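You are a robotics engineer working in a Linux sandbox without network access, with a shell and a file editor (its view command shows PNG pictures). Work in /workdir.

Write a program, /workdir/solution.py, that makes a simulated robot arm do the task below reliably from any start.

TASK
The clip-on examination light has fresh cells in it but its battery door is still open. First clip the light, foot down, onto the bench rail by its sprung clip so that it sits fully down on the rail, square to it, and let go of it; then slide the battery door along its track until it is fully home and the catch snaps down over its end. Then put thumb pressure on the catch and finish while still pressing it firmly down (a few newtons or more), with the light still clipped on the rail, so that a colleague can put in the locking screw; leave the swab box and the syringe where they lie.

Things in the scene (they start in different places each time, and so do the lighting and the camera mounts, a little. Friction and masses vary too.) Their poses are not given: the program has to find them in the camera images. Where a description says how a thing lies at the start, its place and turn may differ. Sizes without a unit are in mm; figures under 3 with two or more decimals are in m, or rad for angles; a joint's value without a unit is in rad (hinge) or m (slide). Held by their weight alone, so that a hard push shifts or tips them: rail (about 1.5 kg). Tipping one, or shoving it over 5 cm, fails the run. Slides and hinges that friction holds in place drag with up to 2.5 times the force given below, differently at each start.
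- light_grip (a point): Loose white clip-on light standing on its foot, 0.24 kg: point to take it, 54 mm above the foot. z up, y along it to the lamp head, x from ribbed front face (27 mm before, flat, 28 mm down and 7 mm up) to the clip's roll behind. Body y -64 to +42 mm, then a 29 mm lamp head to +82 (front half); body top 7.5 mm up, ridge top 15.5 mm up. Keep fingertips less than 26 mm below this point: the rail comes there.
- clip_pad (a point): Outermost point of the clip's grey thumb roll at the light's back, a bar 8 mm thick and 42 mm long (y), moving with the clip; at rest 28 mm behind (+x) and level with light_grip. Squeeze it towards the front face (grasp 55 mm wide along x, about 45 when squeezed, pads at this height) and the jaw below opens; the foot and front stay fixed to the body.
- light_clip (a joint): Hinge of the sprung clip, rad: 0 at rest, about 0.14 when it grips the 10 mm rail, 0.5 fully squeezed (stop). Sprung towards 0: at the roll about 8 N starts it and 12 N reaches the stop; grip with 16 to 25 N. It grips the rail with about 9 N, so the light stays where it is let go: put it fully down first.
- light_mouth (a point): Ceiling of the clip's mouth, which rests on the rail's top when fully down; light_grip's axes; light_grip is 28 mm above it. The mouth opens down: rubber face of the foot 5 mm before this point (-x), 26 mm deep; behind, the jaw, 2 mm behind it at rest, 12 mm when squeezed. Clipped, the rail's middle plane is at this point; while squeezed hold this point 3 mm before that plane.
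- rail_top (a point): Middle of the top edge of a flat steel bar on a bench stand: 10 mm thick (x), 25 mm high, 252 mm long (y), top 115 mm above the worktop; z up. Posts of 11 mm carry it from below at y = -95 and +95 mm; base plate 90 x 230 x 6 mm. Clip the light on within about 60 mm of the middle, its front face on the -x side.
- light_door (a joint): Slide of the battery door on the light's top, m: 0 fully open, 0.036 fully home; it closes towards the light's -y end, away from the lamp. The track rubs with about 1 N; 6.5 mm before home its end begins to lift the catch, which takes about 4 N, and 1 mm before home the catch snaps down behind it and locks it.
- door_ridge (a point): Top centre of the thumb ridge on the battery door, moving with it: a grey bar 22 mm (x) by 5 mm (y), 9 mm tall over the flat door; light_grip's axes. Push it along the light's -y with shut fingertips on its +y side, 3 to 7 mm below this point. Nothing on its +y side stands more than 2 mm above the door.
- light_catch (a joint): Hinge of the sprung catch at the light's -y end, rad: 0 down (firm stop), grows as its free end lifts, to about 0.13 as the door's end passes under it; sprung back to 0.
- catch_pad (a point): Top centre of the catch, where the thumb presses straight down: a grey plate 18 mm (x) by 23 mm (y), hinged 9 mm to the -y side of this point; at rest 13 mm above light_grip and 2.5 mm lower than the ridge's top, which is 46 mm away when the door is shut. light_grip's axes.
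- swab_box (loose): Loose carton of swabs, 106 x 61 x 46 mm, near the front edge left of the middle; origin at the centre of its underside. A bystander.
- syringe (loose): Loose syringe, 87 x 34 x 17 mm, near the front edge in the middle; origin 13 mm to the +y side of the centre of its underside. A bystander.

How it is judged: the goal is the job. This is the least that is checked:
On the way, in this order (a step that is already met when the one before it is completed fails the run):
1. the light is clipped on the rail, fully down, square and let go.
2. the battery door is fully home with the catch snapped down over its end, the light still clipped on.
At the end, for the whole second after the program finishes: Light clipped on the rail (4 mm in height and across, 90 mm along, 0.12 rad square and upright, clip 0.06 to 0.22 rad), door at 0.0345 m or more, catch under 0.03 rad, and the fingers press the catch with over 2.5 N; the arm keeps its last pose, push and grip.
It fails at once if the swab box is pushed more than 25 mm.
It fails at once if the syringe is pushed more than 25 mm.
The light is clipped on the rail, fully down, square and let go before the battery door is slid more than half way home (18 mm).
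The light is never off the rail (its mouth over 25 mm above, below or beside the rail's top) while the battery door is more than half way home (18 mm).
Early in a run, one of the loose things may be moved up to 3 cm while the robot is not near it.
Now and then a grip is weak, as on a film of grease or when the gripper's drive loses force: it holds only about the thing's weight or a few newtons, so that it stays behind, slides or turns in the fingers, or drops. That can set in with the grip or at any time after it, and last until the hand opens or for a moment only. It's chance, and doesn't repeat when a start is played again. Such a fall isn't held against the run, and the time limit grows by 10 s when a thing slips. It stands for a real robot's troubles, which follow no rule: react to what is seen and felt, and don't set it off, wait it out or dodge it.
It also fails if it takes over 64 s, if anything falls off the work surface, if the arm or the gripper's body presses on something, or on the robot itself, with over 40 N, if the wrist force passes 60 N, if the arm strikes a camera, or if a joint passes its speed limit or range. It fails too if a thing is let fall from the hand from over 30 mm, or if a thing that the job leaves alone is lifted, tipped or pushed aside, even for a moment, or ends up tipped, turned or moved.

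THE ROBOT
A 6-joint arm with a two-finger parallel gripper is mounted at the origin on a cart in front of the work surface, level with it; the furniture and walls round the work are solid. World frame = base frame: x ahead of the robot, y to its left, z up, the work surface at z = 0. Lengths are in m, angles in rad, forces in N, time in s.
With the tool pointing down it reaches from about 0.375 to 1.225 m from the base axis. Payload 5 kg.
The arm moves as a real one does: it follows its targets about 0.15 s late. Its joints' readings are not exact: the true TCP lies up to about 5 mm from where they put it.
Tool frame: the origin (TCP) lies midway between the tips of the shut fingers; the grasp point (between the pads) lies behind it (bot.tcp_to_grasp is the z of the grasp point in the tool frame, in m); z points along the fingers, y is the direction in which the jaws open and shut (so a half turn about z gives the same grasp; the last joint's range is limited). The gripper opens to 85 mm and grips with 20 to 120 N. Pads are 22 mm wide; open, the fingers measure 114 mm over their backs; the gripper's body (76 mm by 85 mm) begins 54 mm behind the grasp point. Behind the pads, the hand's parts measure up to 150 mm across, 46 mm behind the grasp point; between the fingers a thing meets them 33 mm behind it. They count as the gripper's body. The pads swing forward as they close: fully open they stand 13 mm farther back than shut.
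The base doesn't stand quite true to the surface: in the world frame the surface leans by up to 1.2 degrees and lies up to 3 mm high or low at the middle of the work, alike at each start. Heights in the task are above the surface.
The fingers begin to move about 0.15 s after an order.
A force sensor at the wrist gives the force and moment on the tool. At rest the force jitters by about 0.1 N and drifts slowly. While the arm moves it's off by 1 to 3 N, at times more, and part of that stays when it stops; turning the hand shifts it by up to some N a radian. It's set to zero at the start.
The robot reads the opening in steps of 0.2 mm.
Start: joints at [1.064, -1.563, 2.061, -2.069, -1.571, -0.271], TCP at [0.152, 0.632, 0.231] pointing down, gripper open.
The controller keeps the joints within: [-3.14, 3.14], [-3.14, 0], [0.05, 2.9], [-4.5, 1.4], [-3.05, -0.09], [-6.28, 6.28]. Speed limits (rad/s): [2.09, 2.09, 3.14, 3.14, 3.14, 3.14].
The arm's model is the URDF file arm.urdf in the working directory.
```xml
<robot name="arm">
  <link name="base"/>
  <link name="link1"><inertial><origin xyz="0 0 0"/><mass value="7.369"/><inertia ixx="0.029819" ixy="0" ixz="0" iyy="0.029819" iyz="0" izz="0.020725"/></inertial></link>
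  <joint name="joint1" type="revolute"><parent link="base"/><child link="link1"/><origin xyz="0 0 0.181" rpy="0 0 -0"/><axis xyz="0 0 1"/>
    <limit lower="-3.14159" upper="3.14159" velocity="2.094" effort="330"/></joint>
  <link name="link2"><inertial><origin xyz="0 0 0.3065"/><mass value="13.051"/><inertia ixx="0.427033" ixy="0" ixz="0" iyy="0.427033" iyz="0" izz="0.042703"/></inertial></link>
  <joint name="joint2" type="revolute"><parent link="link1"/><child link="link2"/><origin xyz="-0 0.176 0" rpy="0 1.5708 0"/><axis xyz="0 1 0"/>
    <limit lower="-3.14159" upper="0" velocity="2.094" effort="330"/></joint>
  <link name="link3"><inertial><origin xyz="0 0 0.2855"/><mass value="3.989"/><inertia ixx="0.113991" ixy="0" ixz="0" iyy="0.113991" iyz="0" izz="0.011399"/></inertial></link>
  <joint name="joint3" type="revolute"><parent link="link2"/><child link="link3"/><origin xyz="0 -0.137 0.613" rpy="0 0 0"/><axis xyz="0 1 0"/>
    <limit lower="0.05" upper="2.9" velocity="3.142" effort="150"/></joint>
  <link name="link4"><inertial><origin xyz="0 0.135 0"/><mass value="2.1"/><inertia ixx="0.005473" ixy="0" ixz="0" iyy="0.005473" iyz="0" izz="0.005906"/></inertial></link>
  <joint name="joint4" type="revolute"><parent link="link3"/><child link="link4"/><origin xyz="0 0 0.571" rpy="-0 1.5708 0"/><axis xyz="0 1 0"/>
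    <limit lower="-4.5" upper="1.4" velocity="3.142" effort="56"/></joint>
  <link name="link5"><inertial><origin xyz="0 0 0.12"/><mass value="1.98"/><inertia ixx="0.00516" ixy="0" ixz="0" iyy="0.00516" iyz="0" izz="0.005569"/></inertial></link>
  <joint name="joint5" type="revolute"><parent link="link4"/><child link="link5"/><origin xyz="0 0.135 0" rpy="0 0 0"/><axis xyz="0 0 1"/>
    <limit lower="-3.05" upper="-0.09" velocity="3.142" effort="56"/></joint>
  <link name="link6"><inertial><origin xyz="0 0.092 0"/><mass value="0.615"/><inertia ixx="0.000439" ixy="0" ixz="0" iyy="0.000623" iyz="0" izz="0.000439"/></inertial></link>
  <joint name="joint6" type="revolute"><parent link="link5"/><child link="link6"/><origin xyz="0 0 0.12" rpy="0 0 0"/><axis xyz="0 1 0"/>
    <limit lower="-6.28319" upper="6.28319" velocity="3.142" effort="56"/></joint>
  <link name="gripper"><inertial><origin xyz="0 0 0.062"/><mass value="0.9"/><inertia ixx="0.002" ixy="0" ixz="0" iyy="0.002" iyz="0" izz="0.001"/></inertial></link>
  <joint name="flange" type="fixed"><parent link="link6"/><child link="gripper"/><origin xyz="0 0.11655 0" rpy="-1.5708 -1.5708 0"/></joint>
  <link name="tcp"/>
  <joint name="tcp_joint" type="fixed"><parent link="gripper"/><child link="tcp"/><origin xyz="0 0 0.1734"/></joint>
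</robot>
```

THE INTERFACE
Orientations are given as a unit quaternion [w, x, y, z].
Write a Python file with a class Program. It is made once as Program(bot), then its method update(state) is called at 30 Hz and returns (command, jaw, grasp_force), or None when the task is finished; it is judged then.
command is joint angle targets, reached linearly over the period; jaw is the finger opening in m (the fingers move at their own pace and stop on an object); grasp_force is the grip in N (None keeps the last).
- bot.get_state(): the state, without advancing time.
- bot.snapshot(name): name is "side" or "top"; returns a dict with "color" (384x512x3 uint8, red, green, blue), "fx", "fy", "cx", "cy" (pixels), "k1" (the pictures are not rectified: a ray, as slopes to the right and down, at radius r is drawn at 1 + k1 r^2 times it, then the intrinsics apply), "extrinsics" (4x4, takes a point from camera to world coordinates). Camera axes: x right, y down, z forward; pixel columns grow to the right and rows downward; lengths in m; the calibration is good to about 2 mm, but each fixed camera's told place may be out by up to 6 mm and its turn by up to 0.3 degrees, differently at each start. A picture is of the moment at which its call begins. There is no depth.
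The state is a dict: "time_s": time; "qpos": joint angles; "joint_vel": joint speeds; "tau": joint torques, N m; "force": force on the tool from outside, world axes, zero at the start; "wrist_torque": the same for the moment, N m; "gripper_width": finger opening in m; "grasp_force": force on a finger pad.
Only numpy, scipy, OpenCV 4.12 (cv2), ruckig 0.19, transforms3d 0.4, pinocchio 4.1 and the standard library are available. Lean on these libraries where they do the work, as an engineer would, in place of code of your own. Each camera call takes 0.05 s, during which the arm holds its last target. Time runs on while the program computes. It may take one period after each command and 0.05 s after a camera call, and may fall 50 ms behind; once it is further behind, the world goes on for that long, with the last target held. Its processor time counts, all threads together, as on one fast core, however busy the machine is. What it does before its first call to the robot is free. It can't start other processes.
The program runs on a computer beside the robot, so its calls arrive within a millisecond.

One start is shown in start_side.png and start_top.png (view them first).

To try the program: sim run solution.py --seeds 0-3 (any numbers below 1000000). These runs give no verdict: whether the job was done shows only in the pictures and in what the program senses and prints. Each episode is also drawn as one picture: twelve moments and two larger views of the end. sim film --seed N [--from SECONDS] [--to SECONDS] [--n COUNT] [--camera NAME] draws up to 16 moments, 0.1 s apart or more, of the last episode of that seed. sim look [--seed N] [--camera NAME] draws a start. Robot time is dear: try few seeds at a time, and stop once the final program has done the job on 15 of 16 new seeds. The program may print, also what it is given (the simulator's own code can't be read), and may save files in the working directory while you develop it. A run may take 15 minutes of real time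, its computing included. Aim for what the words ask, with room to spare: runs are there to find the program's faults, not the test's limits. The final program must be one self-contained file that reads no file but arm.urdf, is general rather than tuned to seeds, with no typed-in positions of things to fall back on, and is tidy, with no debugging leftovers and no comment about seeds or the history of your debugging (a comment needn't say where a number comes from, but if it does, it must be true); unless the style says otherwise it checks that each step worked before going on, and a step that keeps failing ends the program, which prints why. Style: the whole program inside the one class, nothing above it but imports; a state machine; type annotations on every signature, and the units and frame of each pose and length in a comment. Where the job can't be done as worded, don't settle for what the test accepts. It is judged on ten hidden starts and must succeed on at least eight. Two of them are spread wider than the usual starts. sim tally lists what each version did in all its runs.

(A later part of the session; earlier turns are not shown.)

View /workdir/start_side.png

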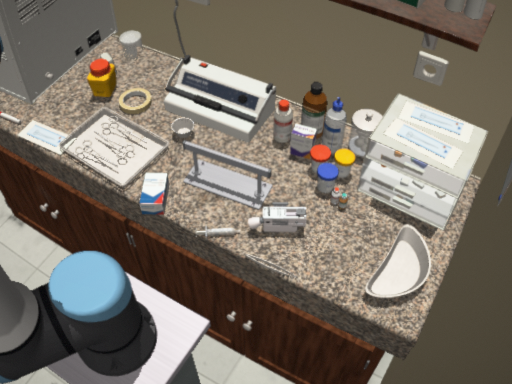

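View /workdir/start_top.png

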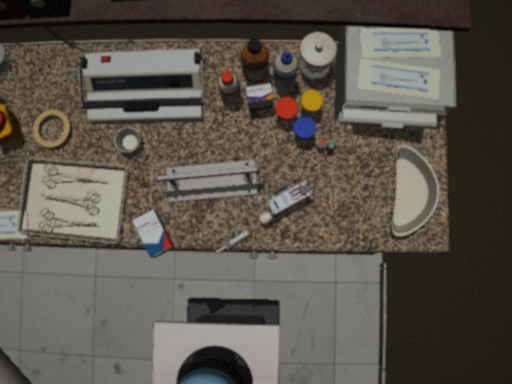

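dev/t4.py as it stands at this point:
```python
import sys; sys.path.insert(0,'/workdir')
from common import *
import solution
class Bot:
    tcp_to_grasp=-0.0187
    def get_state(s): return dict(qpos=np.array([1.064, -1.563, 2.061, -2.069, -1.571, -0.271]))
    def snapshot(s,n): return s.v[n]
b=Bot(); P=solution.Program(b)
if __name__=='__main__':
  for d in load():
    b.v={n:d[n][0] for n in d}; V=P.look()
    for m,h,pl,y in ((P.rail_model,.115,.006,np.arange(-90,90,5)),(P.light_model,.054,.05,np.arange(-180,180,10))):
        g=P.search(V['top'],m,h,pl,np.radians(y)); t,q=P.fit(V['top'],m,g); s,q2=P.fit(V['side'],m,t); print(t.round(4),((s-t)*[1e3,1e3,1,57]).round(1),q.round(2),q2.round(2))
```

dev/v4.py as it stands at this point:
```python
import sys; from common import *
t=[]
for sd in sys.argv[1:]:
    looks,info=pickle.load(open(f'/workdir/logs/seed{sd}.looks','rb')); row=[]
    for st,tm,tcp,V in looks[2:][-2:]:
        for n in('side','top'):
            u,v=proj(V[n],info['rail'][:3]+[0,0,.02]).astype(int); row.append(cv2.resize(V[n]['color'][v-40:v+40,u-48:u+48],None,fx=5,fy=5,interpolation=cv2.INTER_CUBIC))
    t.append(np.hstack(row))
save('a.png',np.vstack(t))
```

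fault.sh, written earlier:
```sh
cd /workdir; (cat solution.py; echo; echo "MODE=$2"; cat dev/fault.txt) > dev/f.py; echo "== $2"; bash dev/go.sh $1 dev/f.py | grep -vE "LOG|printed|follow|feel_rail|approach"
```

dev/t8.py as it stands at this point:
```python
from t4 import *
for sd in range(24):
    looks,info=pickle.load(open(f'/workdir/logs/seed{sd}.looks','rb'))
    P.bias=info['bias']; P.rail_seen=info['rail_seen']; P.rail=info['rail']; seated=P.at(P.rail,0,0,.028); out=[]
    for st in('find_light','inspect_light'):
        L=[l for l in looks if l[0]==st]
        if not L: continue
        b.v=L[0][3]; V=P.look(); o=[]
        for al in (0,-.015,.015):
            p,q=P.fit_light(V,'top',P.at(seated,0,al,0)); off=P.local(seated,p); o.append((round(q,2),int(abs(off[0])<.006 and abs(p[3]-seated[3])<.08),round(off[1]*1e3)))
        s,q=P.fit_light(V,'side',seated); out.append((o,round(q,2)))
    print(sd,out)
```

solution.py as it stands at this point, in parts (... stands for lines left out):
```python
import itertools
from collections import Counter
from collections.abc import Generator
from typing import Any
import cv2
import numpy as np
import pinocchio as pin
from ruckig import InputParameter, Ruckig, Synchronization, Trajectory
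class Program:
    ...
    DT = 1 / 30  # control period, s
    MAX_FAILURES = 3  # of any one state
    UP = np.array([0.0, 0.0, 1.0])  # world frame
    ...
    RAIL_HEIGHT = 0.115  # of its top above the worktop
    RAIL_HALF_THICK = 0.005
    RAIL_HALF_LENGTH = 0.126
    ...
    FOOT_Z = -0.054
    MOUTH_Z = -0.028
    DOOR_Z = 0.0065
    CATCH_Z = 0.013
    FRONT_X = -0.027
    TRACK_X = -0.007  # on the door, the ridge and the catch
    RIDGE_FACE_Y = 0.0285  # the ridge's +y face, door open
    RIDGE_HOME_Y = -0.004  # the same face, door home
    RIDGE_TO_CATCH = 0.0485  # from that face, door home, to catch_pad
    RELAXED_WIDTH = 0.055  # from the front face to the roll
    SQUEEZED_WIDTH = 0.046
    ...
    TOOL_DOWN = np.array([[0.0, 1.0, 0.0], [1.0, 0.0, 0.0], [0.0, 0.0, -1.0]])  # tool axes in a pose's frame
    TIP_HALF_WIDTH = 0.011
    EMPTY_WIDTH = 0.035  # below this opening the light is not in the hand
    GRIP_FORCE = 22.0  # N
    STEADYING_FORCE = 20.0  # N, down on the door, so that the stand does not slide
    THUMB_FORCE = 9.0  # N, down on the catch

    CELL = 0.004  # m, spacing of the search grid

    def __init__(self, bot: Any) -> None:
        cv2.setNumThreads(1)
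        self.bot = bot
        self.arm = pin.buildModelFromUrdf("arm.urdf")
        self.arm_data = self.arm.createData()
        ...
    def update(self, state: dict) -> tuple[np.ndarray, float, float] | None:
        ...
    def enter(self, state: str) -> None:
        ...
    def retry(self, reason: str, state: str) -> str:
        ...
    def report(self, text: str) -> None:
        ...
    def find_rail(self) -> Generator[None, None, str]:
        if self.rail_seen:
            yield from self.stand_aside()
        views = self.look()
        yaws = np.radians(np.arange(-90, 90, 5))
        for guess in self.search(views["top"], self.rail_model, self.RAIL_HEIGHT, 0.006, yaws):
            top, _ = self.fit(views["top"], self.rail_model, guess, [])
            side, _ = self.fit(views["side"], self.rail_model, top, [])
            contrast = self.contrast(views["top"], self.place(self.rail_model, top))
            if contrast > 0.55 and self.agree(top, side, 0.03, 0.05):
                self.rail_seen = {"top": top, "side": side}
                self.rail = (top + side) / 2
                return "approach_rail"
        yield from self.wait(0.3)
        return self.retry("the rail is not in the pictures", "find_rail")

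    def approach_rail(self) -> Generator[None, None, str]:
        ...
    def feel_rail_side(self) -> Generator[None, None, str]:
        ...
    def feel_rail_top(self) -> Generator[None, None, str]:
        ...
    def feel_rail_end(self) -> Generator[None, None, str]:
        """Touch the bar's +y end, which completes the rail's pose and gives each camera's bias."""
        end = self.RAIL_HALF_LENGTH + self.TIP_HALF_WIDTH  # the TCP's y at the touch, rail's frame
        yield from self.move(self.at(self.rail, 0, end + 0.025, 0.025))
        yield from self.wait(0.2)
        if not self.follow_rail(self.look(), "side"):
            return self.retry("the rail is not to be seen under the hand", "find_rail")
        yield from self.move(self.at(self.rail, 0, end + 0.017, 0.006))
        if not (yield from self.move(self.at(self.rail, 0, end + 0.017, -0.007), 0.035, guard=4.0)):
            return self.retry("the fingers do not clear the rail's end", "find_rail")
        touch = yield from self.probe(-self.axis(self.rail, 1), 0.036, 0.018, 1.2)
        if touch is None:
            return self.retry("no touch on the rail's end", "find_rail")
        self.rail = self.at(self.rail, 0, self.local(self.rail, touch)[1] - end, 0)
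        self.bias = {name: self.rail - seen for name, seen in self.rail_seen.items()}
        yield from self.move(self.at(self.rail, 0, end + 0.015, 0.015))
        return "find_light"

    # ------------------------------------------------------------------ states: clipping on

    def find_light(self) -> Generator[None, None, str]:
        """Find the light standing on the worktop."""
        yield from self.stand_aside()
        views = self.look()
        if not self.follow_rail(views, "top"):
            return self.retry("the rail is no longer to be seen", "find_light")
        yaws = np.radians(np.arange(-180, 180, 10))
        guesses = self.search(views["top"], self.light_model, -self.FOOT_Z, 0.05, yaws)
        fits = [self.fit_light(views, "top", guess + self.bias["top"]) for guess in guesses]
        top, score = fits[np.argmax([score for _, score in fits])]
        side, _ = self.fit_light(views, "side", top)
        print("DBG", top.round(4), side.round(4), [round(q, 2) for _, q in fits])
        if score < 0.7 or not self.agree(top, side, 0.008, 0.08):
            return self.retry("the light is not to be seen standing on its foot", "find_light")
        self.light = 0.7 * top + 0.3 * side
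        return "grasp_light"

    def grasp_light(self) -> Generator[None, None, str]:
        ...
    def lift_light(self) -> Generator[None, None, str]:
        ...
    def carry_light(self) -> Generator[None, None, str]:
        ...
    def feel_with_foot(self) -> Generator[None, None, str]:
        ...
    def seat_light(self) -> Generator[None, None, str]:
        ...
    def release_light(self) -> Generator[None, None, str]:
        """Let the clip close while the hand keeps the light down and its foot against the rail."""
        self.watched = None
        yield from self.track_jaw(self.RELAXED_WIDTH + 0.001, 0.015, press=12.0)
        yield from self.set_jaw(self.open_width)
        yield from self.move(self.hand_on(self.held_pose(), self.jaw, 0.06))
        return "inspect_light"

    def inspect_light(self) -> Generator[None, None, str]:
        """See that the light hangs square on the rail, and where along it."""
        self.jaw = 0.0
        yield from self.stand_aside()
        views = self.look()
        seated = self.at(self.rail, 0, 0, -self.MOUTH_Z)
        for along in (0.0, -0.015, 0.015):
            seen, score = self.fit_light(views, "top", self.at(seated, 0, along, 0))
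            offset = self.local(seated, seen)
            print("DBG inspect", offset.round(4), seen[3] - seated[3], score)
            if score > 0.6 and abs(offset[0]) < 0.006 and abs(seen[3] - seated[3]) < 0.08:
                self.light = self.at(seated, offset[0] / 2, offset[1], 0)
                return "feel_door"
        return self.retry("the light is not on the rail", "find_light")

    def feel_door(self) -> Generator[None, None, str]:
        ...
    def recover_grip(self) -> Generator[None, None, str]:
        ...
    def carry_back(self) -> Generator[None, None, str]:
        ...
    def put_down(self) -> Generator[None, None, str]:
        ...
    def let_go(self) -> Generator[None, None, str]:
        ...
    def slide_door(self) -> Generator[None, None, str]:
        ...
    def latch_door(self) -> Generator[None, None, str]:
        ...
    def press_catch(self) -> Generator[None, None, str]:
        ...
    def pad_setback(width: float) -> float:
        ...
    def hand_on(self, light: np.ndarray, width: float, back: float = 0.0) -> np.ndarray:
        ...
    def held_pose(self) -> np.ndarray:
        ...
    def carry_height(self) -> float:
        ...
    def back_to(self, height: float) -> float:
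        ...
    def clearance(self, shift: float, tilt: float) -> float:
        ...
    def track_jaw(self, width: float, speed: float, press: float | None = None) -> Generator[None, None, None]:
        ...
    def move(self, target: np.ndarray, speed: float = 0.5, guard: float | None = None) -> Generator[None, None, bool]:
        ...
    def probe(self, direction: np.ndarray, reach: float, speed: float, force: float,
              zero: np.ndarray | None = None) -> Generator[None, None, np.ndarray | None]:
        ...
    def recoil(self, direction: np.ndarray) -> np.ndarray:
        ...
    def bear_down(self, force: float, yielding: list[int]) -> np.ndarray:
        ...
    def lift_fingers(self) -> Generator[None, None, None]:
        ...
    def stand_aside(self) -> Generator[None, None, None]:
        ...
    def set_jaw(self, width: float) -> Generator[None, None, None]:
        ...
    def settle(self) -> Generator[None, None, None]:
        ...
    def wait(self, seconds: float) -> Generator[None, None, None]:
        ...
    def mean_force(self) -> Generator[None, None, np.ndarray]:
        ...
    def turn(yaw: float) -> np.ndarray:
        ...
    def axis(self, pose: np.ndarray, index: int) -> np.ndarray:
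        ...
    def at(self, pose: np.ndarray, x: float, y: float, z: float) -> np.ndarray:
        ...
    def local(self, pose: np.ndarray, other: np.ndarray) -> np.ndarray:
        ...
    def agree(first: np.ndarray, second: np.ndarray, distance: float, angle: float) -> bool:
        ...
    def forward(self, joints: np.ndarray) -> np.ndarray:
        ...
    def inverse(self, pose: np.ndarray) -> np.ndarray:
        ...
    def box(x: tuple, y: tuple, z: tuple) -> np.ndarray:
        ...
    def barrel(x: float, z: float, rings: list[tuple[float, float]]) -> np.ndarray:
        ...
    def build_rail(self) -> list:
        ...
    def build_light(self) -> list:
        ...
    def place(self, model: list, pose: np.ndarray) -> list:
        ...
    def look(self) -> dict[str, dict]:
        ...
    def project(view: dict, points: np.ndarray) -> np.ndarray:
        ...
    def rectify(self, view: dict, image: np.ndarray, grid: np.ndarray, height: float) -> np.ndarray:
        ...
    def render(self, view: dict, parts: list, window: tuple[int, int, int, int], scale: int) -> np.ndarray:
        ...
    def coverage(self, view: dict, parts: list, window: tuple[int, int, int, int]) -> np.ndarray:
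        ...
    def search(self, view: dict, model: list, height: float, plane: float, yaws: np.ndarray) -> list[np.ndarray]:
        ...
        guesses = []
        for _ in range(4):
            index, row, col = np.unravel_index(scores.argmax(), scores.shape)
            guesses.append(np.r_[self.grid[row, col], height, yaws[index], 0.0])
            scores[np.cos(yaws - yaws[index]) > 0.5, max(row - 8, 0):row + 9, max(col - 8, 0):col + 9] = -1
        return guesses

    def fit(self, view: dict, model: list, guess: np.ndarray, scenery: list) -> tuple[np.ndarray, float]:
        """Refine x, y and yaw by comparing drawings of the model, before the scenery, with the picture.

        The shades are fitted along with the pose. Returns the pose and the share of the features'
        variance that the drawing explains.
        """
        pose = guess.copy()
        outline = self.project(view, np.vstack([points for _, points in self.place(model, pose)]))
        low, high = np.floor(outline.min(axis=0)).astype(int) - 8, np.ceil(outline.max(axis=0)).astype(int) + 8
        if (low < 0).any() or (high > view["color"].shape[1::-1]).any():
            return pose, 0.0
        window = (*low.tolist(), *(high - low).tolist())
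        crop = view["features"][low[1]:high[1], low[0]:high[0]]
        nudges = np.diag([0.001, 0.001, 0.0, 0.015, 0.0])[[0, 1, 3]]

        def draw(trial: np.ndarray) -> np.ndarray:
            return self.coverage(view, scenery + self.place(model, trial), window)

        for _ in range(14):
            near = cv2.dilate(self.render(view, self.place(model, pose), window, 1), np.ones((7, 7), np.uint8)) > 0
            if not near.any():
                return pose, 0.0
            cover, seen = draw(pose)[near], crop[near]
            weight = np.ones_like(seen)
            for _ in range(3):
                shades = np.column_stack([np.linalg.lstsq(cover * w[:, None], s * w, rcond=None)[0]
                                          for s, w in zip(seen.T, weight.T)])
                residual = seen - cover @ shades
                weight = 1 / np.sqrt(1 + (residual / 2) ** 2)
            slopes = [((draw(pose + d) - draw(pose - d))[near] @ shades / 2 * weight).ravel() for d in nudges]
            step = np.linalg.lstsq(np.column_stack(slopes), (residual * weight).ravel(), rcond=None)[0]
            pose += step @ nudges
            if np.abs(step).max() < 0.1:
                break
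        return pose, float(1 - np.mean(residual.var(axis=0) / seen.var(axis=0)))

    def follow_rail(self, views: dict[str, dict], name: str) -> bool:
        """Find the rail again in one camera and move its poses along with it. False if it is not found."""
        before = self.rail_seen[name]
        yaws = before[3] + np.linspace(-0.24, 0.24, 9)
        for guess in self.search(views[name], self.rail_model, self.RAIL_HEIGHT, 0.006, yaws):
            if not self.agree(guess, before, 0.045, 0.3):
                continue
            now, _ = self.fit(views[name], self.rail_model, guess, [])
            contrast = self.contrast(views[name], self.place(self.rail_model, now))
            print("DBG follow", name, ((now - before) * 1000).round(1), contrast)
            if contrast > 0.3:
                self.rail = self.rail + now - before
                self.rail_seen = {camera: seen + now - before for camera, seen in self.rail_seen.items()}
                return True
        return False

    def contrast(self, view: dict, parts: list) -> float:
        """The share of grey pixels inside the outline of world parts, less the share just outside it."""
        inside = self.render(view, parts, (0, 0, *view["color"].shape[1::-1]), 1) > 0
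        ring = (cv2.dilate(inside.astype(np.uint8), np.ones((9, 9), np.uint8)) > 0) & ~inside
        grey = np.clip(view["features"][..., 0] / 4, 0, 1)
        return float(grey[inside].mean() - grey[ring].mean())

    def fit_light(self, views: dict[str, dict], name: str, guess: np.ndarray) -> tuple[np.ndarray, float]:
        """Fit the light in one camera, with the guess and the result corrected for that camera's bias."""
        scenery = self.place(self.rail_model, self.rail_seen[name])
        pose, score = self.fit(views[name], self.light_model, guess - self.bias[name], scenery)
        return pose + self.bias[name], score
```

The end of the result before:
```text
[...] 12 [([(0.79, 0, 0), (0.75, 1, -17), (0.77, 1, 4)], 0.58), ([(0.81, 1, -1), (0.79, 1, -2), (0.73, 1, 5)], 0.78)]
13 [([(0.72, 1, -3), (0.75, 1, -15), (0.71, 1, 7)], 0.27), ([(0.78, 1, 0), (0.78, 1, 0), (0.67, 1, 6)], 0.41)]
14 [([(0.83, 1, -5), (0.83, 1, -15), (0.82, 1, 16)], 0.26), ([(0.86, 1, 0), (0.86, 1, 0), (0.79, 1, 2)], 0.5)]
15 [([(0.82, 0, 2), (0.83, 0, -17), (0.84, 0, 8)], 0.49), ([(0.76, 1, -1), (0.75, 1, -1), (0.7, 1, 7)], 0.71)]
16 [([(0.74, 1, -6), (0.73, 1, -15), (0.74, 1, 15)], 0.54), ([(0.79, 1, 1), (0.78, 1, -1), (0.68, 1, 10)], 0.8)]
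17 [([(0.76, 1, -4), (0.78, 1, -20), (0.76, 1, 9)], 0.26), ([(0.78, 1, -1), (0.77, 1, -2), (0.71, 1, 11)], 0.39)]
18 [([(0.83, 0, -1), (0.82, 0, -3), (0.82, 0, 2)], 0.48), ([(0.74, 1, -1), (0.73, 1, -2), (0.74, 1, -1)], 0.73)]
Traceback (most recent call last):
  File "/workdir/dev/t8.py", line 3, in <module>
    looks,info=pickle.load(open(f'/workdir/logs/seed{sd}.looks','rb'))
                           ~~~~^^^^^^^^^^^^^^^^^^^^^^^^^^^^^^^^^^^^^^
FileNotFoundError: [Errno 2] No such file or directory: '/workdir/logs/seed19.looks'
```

```bash
cd /workdir; python3 - <<'E'
s=open('solution.py').read()
def rep(a,b):
    global s
    assert s.count(a)==1,(s.count(a),a); s=s.replace(a,b)
rep('''        return pose, float(1 - np.mean(residual.var(axis=0) / seen.var(axis=0)))''','''        self.shades = shades
        return pose, float(1 - np.mean(residual.var(axis=0) / seen.var(axis=0)))''')
open('dev/tmp_sol.py','w').write(s)
E
cat > dev/t8.py <<'E'
from t4 import *
import tmp_sol; P=tmp_sol.Program(b)
mk=lambda: (round(float(P.shades[7,1]-P.shades[9,1]),1))
for sd in list(range(19))+[20,21,22,23]:
    looks,info=pickle.load(open(f'/workdir/logs/seed{sd}.looks','rb'))
    P.bias=info['bias']; P.rail_seen=info['rail_seen']; P.rail=info['rail']; seated=P.at(P.rail,0,0,.028); out=[]
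    for st in('find_light','inspect_light'):
        L=[l for l in looks if l[0]==st]
        if not L: continue
        b.v=L[-1][3]; V=P.look(); o=[]
        for al in (0,-.015,.015):
            p,q=P.fit_light(V,'top',P.at(seated,0,al,0)); off=P.local(seated,p); o.append((mk(),round(off[1]*1e3)) if st[0]=='i' else mk())
        out.append(o)
        if st=='find_light':
            o=[]
            for g in P.search(V['top'],P.light_model,.054,.05,np.radians(np.arange(-180,180,10))):
                p,q=P.fit_light(V,'top',g+P.bias['top']); o.append(mk())
            out.append(o)
    print(sd,*out)
E
python3 dev/t8.py
```

```text
0 [1.7, 1.6, 1.7] [4.6, -0.0, 3.3, 5.3] [(4.7, 0), (4.6, -4), (4.5, 0)]
1 [0.2, 0.1, 0.2] [5.9, 0.5, 7.2, 0.4] [(5.4, -2), (5.4, -2), (3.7, 14)]
2 [0.9, 0.9, 0.9] [4.1, -0.7, -0.5, 2.9] [(4.0, -2), (4.2, -3), (2.7, 22)]
3 [2.6, 3.0, 2.8] [3.7, -0.3, 4.0, 6.6] [(4.0, -1), (4.0, -1), (3.9, 0)]
4 [1.0, 0.9, 1.2] [4.3, -0.7, 5.2, 6.5] [(4.2, -1), (4.1, -1), (1.7, 15)]
5 [2.3, 2.3, 2.2] [5.5, 6.3, 2.9, 8.8] [(4.9, -1), (4.9, -1), (3.0, 10)]
6 [0.4, 0.3, 0.3] [3.3, -0.6, 6.4, 0.3] [(3.2, 0), (1.5, -17), (2.8, 3)]
7 [1.9, 2.3, 1.8] [4.6, -1.5, 5.3, -1.7] [(4.7, 1), (4.8, -2), (4.6, 1)]
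8 [5.6, 5.9, -1.8] [4.1, -0.7, 5.2, 6.4] [(3.8, -1), (3.8, -1), (1.8, 13)]
9 [-0.4, -0.4, -0.6] [3.5, -0.7, 7.0, 1.5] [(3.4, 1), (3.3, 0), (2.5, 15)]
10 [1.1, 1.1, 1.2] [7.1, 5.9, -0.5, 9.8] [(6.6, -1), (6.5, -1), (4.0, 12)]
11 [0.6, 0.5, 0.7] [5.1, -1.0, 4.5, 4.8] [(5.6, -3), (5.7, -3), (4.4, 2)]
12 [4.4, 4.4, 4.4] [5.1, 0.2, 5.8, 6.7] [(5.1, -1), (5.1, -2), (3.4, 5)]
13 [-1.7, -1.7, -1.7] [4.7, -0.0, 4.5, 6.9] [(4.9, 0), (4.9, 0), (3.8, 6)]
14 [1.0, 1.0, 0.8] [5.7, 1.2, 3.8, -1.6] [(5.7, 0), (5.7, 0), (5.2, 2)]
15 [-0.4, -0.3, -0.6] [3.6, 0.7, 0.4, 6.4] [(3.5, -1), (3.5, -1), (2.4, 7)]
16 [-1.1, -1.2, -1.0] [4.5, -0.7, 6.7, -0.0] [(4.5, 1), (4.5, -1), (3.4, 10)]
17 [0.3, 0.3, 0.2] [5.9, -0.1, 6.1, 9.1] [(5.6, -1), (5.5, -2), (3.5, 11)]
18 [0.7, 0.7, 0.5] [4.1, -0.3, 1.9, 3.3] [(3.9, -1), (4.0, -2), (3.8, -1)]
20 [0.4, 0.4, 0.6] [5.5, 4.5, -0.6, 8.0] [(6.2, 3), (2.3, -11), (6.5, 5)]
21 [-0.5, -0.5, -0.4] [6.2, 0.4, 1.0, 6.8] [(6.0, -1), (6.1, -2), (3.8, 18)]
22 [-1.6, -1.6, -1.5] [3.4, -0.3, -0.2, 3.6] [(3.5, 0), (3.6, -1), (2.1, 12)]
23 [2.1, 2.0, 2.0] [-0.5, -0.7, 3.2, -0.5]
```

```bash
cd /workdir; python3 - <<'E'
s=open('solution.py').read()
def rep(a,b):
    global s
    assert s.count(a)==1,(s.count(a),a); s=s.replace(a,b)
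a=s.index("    def fit_light")
s=s[:a]+'''    def fit_light(self, views: dict[str, dict], name: str, guess: np.ndarray) -> tuple[np.ndarray, float]:
        """Fit the light in one camera, with the guess and the result corrected for that camera's bias.

        Returns the pose, and how well the markings on the light's top correlate with the picture there.
        """
        view = views[name]
        scenery = self.place(self.rail_model, self.rail_seen[name])
        pose = self.fit(view, self.light_model, guess - self.bias[name], scenery)
        parts = self.place(self.light_model, pose)
        window = self.window(view, parts)
        if window is None:
            return pose + self.bias[name], 0.0
        cover = self.coverage(view, parts, window)[..., 7:]
        top = cover.sum(axis=-1) > 0.9
        brightness = self.crop(view, window)[top][:, 1]
        return pose + self.bias[name], float(np.corrcoef(cover[top] @ self.TOP_SHADES, brightness)[0, 1])
'''
a=s.index("    def fit(self"); b=s.index("        nudges = ")
s=s[:a]+'''    def window(self, view: dict, parts: list) -> tuple[int, int, int, int] | None:
        """A window round world parts, pixels, or None if it reaches out of the picture."""
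        outline = self.project(view, np.vstack([points for _, points in parts]))
        low, high = np.floor(outline.min(axis=0)).astype(int) - 8, np.ceil(outline.max(axis=0)).astype(int) + 8
        if (low < 0).any() or (high > view["color"].shape[1::-1]).any():
            return None
        return (*low.tolist(), *(high - low).tolist())

    @staticmethod
    def crop(view: dict, window: tuple[int, int, int, int]) -> np.ndarray:
        left, top, width, height = window
        return view["features"][top:top + height, left:left + width]

    def fit(self, view: dict, model: list, guess: np.ndarray, scenery: list) -> np.ndarray:
        """Refine a pose's x, y and yaw by comparing drawings of the model, before the scenery, with the picture.

        Gauss-Newton steps with robust weights; the shades of the parts are fitted along with the pose.
        """
        pose = guess.copy()
        window = self.window(view, self.place(model, pose))
        if window is None:
            return pose
'''+s[b:]
rep("                return pose, 0.0\n            cover, seen = draw(pose)[near], crop[near]","                break\n            cover, seen = draw(pose)[near], self.crop(view, window)[near]")
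rep("        return pose, float(1 - np.mean(residual.var(axis=0) / seen.var(axis=0)))","        return pose")
rep("top, _ = self.fit(views","top = self.fit(views"); rep("side, _ = self.fit(views","side = self.fit(views"); rep("now, _ = self.fit(","now = self.fit(")
rep('''    CELL = 0.004''','''    TOP_SHADES = np.array([1.0, 0.8, 0.55])  # relative brightness of shade labels 7 to 9, on the light's top
    CELL = 0.004''')
open('solution.py','w').write(s)
E
cat > dev/t8.py <<'E'
from t4 import *
for sd in list(range(19))+[20,21,22,23]:
    looks,info=pickle.load(open(f'/workdir/logs/seed{sd}.looks','rb'))
    P.bias=info['bias']; P.rail_seen=info['rail_seen']; P.rail=info['rail']; seated=P.at(P.rail,0,0,.028); out=[]
    for st in('find_light','inspect_light'):
        L=[l for l in looks if l[0]==st]
        if not L: continue
        b.v=L[-1][3]; V=P.look(); o=[]
        for al in (0,-.012,.012):
            p,q=P.fit_light(V,'top',P.at(seated,0,al,0)); off=P.local(seated,p); o.append((round(q,2),round(off[1]*1e3)) if st[0]=='i' else round(q,2))
        out.append(o)
        if st=='find_light':
            o=[]
            for g in P.search(V['top'],P.light_model,.054,.05,np.radians(np.arange(-180,180,10))):
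                p,q=P.fit_light(V,'top',g+P.bias['top']); o.append(round(q,2))
            out.append(o)
    print(sd,*out)
E
python3 dev/t8.py
```

```text
0 [0.26, 0.28, 0.26] [0.86, -0.03, 0.47, 0.57] [(0.88, 0), (0.89, -1), (0.88, 0)]
1 [0.04, 0.03, 0.0] [0.87, -0.03, 0.55, 0.14] [(0.81, -2), (0.82, -2), (0.46, 8)]
2 [0.25, 0.27, 0.23] [0.9, -0.16, 0.09, 0.46] [(0.84, -2), (0.84, -2), (0.84, -2)]
3 [0.27, 0.33, 0.31] [0.86, -0.16, 0.5, 0.56] [(0.81, -1), (0.8, -1), (0.81, -1)]
4 [0.12, 0.08, 0.15] [0.84, -0.15, 0.49, 0.57] [(0.82, -1), (0.82, -1), (0.82, -1)]
5 [0.25, 0.23, 0.25] [0.87, 0.51, 0.35, 0.6] [(0.85, -1), (0.85, -1), (0.85, -1)]
6 [0.12, 0.13, 0.16] [0.64, -0.18, 0.5, 0.04] [(0.67, 0), (0.66, 0), (0.67, 0)]
7 [0.24, 0.31, 0.24] [0.83, -0.25, 0.51, -0.04] [(0.84, 1), (0.83, 1), (0.83, 1)]
8 [0.3, 0.32, -0.14] [0.79, -0.18, 0.5, 0.59] [(0.72, -1), (0.71, -1), (0.28, 12)]
9 [-0.2, -0.19, -0.24] [0.66, -0.25, 0.53, 0.18] [(0.65, 1), (0.64, 1), (0.66, 1)]
10 [0.18, 0.15, 0.2] [0.9, 0.52, -0.09, 0.62] [(0.9, -1), (0.9, -1), (0.9, -1)]
11 [0.17, 0.15, 0.19] [0.83, -0.15, 0.47, 0.53] [(0.85, -3), (0.86, -3), (0.84, -3)]
12 [0.35, 0.35, 0.34] [0.78, -0.02, 0.71, 0.51] [(0.78, -1), (0.77, -1), (0.78, -1)]
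13 [-0.28, -0.29, -0.29] [0.82, -0.1, 0.52, 0.55] [(0.81, 0), (0.8, 0), (0.81, 0)]
14 [0.19, 0.19, 0.15] [0.92, 0.19, 0.46, -0.17] [(0.93, 0), (0.93, 0), (0.93, 0)]
15 [-0.24, -0.23, -0.27] [0.77, 0.14, -0.02, 0.51] [(0.79, -1), (0.79, -1), (0.77, 0)]
16 [-0.27, -0.29, -0.27] [0.81, -0.2, 0.55, 0.07] [(0.81, 1), (0.8, 1), (0.81, 2)]
17 [0.01, 0.02, 0.0] [0.75, -0.06, 0.49, 0.53] [(0.78, -1), (0.77, -1), (0.54, 6)]
18 [0.24, 0.23, 0.22] [0.88, -0.11, 0.26, 0.5] [(0.85, -1), (0.86, -2), (0.85, -1)]
20 [0.18, 0.13, 0.22] [0.75, 0.51, 0.08, 0.58] [(0.76, 3), (0.44, -11), (0.79, 4)]
21 [-0.24, -0.24, -0.25] [0.83, -0.1, 0.17, 0.55] [(0.83, -1), (0.85, -2), (0.67, 3)]
22 [-0.27, -0.27, -0.27] [0.88, -0.11, 0.03, 0.49] [(0.88, 0), (0.88, -1), (0.88, 0)]
23 [0.36, 0.32, 0.34] [-0.16, -0.18, 0.41, -0.16]
```

```bash
cd /workdir; python3 - <<'E'
import re
s=open('solution.py').read()
def rep(a,b):
    global s
    assert s.count(a)==1,(s.count(a),a); s=s.replace(a,b)
rep("scenery: list) -> np.ndarray:","scenery: list) -> tuple[np.ndarray, float]:")
rep('''fitted along with the pose.
        """''','''fitted along with the pose.
        Returns the pose and the share of the features' variance that the drawing explains.
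        """''')
rep("        if window is None:\n            return pose\n","        if window is None:\n            return pose, 0.0\n")
rep("                break\n            cover, seen","                return pose, 0.0\n            cover, seen")
rep("                break\n        return pose\n","                break\n        return pose, float(1 - np.mean(residual.var(axis=0) / seen.var(axis=0)))\n")
rep("top = self.fit(views","top, _ = self.fit(views"); rep("side = self.fit(views","side, _ = self.fit(views"); rep("now = self.fit(","now, _ = self.fit(")
rep("pose = self.fit(view, self.light_model","pose, explained = self.fit(view, self.light_model")
rep('''        Returns the pose, and how well the markings on the light's top correlate with the picture there.
''','''        Returns the pose and a score of at most 1: the mean of the fit's quality and of how well the
        markings on the light's top correlate with the picture.
''')
rep('''        return pose + self.bias[name], float(np.corrcoef(cover[top] @ self.TOP_SHADES, brightness)[0, 1])''','''        markings = np.nan_to_num(np.corrcoef(cover[top] @ self.TOP_SHADES, brightness)[0, 1])
        return pose + self.bias[name], float(explained + markings) / 2''')
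rep("if score < 0.7 or","if score < self.LIGHT_SCORE or")
rep("if score > 0.6 and","if score > self.LIGHT_SCORE and")
rep("(0.0, -0.015, 0.015)","(0.0, -0.012, 0.012)")
rep("    CELL = 0.004","    LIGHT_SCORE = 0.64  # least score of a fit that is taken for the light\n    CELL = 0.004")
rep("    TOP_SHADES =","    # Vision.\n    TOP_SHADES =")
open('dev/dbg_sol.py','w').write(s)
s=re.sub(r' *print\("DBG.*\n','',s)
open('solution.py','w').write(s)
E
python3 dev/t8.py | cut -c1-110
cat >> dev/fault.txt <<'E'
    def enter(s,st):
        if st=='done' and not hasattr(s,'peeked'): s.peeked=1; st='peek'
        super().enter(st)
    def peek(s):
        yield from s.wait(1.0); print('after 1 s', s.sensed['force']-s.zero_force)
        yield from s.lift_fingers(); yield from s.stand_aside(); s.look(); return 'done'
E
sed -i 's/(cat solution.py;/(cat dev\/dbg_sol.py;/' dev/fault.sh
bash dev/fault.sh 24 "('lift_light',22,0.056,0.2)"; bash dev/fault.sh 25 "('carry_light',3,0.051,1.0)"; python3 dev/v4.py 24 25
```

View /workdir/pics/a.png

```text
0 [0.52, 0.51, 0.52] [0.87, 0.35, 0.54, 0.47] [(0.85, 0), (0.85, -1), (0.85, 0)]
1 [0.37, 0.37, 0.36] [0.86, 0.34, 0.56, 0.25] [(0.78, -2), (0.78, -2), (0.56, 8)]
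2 [0.49, 0.48, 0.49] [0.89, 0.24, 0.25, 0.54] [(0.82, -2), (0.81, -2), (0.82, -2)]
3 [0.5, 0.53, 0.51] [0.88, 0.31, 0.55, 0.44] [(0.82, -1), (0.82, -1), (0.82, -1)]
4 [0.46, 0.43, 0.48] [0.85, 0.24, 0.54, 0.44] [(0.82, -1), (0.82, -1), (0.82, -1)]
5 [0.48, 0.47, 0.49] [0.87, 0.54, 0.37, 0.45] [(0.84, -1), (0.84, -1), (0.84, -1)]
6 [0.46, 0.45, 0.49] [0.75, 0.29, 0.55, 0.29] [(0.72, 0), (0.71, 0), (0.72, 0)]
7 [0.49, 0.52, 0.5] [0.84, 0.16, 0.55, 0.19] [(0.84, 1), (0.84, 1), (0.84, 1)]
8 [0.45, 0.47, 0.22] [0.84, 0.29, 0.54, 0.45] [(0.73, -1), (0.72, -1), (0.49, 12)]
9 [0.29, 0.29, 0.3] [0.76, 0.27, 0.56, 0.29] [(0.71, 1), (0.7, 1), (0.71, 1)]
10 [0.47, 0.46, 0.5] [0.9, 0.56, 0.32, 0.49] [(0.88, -1), (0.88, -1), (0.88, -1)]
11 [0.49, 0.46, 0.48] [0.84, 0.24, 0.54, 0.48] [(0.82, -3), (0.83, -3), (0.82, -3)]
12 [0.57, 0.55, 0.56] [0.83, 0.36, 0.62, 0.54] [(0.79, -1), (0.79, -1), (0.79, -1)]
13 [0.22, 0.22, 0.21] [0.86, 0.34, 0.57, 0.44] [(0.8, 0), (0.79, 0), (0.8, 0)]
14 [0.51, 0.51, 0.48] [0.89, 0.3, 0.53, 0.27] [(0.89, 0), (0.89, 0), (0.89, 0)]
15 [0.29, 0.3, 0.28] [0.8, 0.25, 0.37, 0.54] [(0.77, -1), (0.77, -1), (0.76, 0)]
16 [0.24, 0.22, 0.23] [0.83, 0.27, 0.56, 0.23] [(0.8, 1), (0.79, 1), (0.8, 2)]
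17 [0.38, 0.4, 0.38] [0.81, 0.37, 0.54, 0.43] [(0.78, -1), (0.78, -1), (0.62, 6)]
18 [0.53, 0.53, 0.52] [0.89, 0.31, 0.35, 0.56] [(0.8, -1), (0.8, -2), (0.79, -1)]
20 [0.48, 0.45, 0.5] [0.79, 0.56, 0.26, 0.45] [(0.74, 3), (0.55, -11), (0.76, 4)]
21 [0.25, 0.26, 0.25] [0.85, 0.33, 0.28, 0.57] [(0.83, -1), (0.84, -2), (0.73, 3)]
22 [0.22, 0.21, 0.22] [0.89, 0.34, 0.21, 0.54] [(0.84, 0), (0.85, -1), (0.85, 0)]
23 [0.54, 0.53, 0.55] [0.12, 0.06, 0.52, 0.16]
== ('lift_light',22,0.056,0.2)
seed 24: ran (26.93 s, 3.07 s of it while the program computed)
  peaks (forces smoothed over 0.04 s; joint_speed as a share of its limit): {'wrist_N': 18.55, 'joint_speed': 0.64}
     12.2 s  find_light
    DBG [ 0.5591 -0.3276  0.0578 -0.5124  0.    ] [ 0.5618 -0.3275  0.0578 -0.5366  0.    ] [0.72, 0.35, 0.51, 0.47]
     13.2 s  grasp_light
    DBG 0.0 0.0 0.01
     18.7 s  lift_light
    DBG weight 1.904977172404753
    FAULT 19.4083 [ 5.55811006e-01 -3.25091798e-01  5.30987603e-02 -5.19692710e-01
      3.20939569e-04]
     19.6 s  lift_light: the light has slipped in the fingers
     19.6 s  recover_grip
     20.6 s  inspect_light
    DBG inspect [ 0.0028 -0.0077  0.    ] -0.019445577347651122 0.41243274834515226
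    DBG inspect [ 0.0014 -0.0121  0.    ] -0.0052416233159601686 0.4324112789165761
    DBG inspect [0.0056 0.0141 0.    ] 0.03154140102211386 0.27655472566526734
     22.4 s  inspect_light: the light is not on the rail
     22.4 s  find_light
    DBG [ 0.6471 -0.2124  0.0578 -2.0874  0.    ] [ 0.648  -0.2128  0.0578 -2.077   0.    ] [0.48, 0.46, 0.54, 0.2]
     22.9 s  find_light: the light is not to be seen standing on its foot
     22.9 s  find_light
    DBG [ 0.6471 -0.2124  0.0578 -2.0871  0.    ] [ 0.6481 -0.2128  0.0578 -2.0774  0.    ] [0.48, 0.46, 0.54, 0.2]
     23.9 s  find_light: the light is not to be seen standing on its foot
     23.9 s  find_light
    DBG [ 0.6471 -0.2124  0.0578 -2.086   0.    ] [ 0.6482 -0.2129  0.0578 -2.0758  0.    ] [0.49, 0.46, 0.54, 0.2]
     24.8 s  giving up in find_light: the light is not to be seen standing on its foot
     24.8 s  failed
seed 24 drawn, picture: /workdir/pics/film_47_24.png
1 run
== ('carry_light',3,0.051,1.0)
seed 25: ran (61.66 s, 1.52 s of it while the program computed)
  peaks (forces smoothed over 0.04 s; joint_speed as a share of its limit): {'wrist_N': 23.5, 'joint_speed': 0.63}
     12.2 s  find_light
    DBG [ 0.4639 -0.2328  0.0564  0.0909  0.    ] [ 0.4636 -0.2329  0.0564  0.1014  0.    ] [0.75, 0.27, 0.59, 0.12]
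     13.2 s  grasp_light
    DBG 0.0 0.0 0.01
     18.8 s  lift_light
    DBG weight 1.8082787190442382
     20.1 s  carry_light
    FAULT 20.1917 [ 0.46014815 -0.23337149  0.1810419   0.09404018 -0.00070063]
     20.4 s  carry_light: the light has slipped in the fingers
     20.4 s  recover_grip
     20.8 s  carry_back
     21.5 s  put_down
     24.4 s  let_go
     25.7 s  find_light
    DBG [ 0.4637 -0.2325  0.0564  0.0934  0.    ] [ 0.4632 -0.232   0.0564  0.11    0.    ] [0.74, 0.25, 0.6, 0.13]
     27.5 s  grasp_light
    DBG 0.0 0.0 0.01
     33.0 s  lift_light
    DBG weight 1.9060574700407011
     34.3 s  carry_light
     35.5 s  feel_with_foot
    DBG foot [4.89411995e-03 3.88955662e-17 4.30000000e-02]
     38.1 s  seat_light
    DBG rise -0.002150663924695012
     39.8 s  release_light
     41.3 s  inspect_light
    DBG inspect [ 0.0007 -0.0003  0.    ] 0.017430046945810317 0.75697953278557
     42.6 s  feel_door
    DBG door 0.0003772213609235242
     46.1 s  slide_door
     49.4 s  latch_door
    DBG catch_y -0.05381264962697445 4.778283005159648
     53.0 s  press_catch
     57.0 s  pressing with 8.4 N, +0.1 mm from the height of a shut catch
     57.0 s  peek
    after 1 s [-0.44939417  0.29239646  8.37081078]
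     60.3 s  done
seed 25 drawn, picture: /workdir/pics/film_48_25.png
1 run
```

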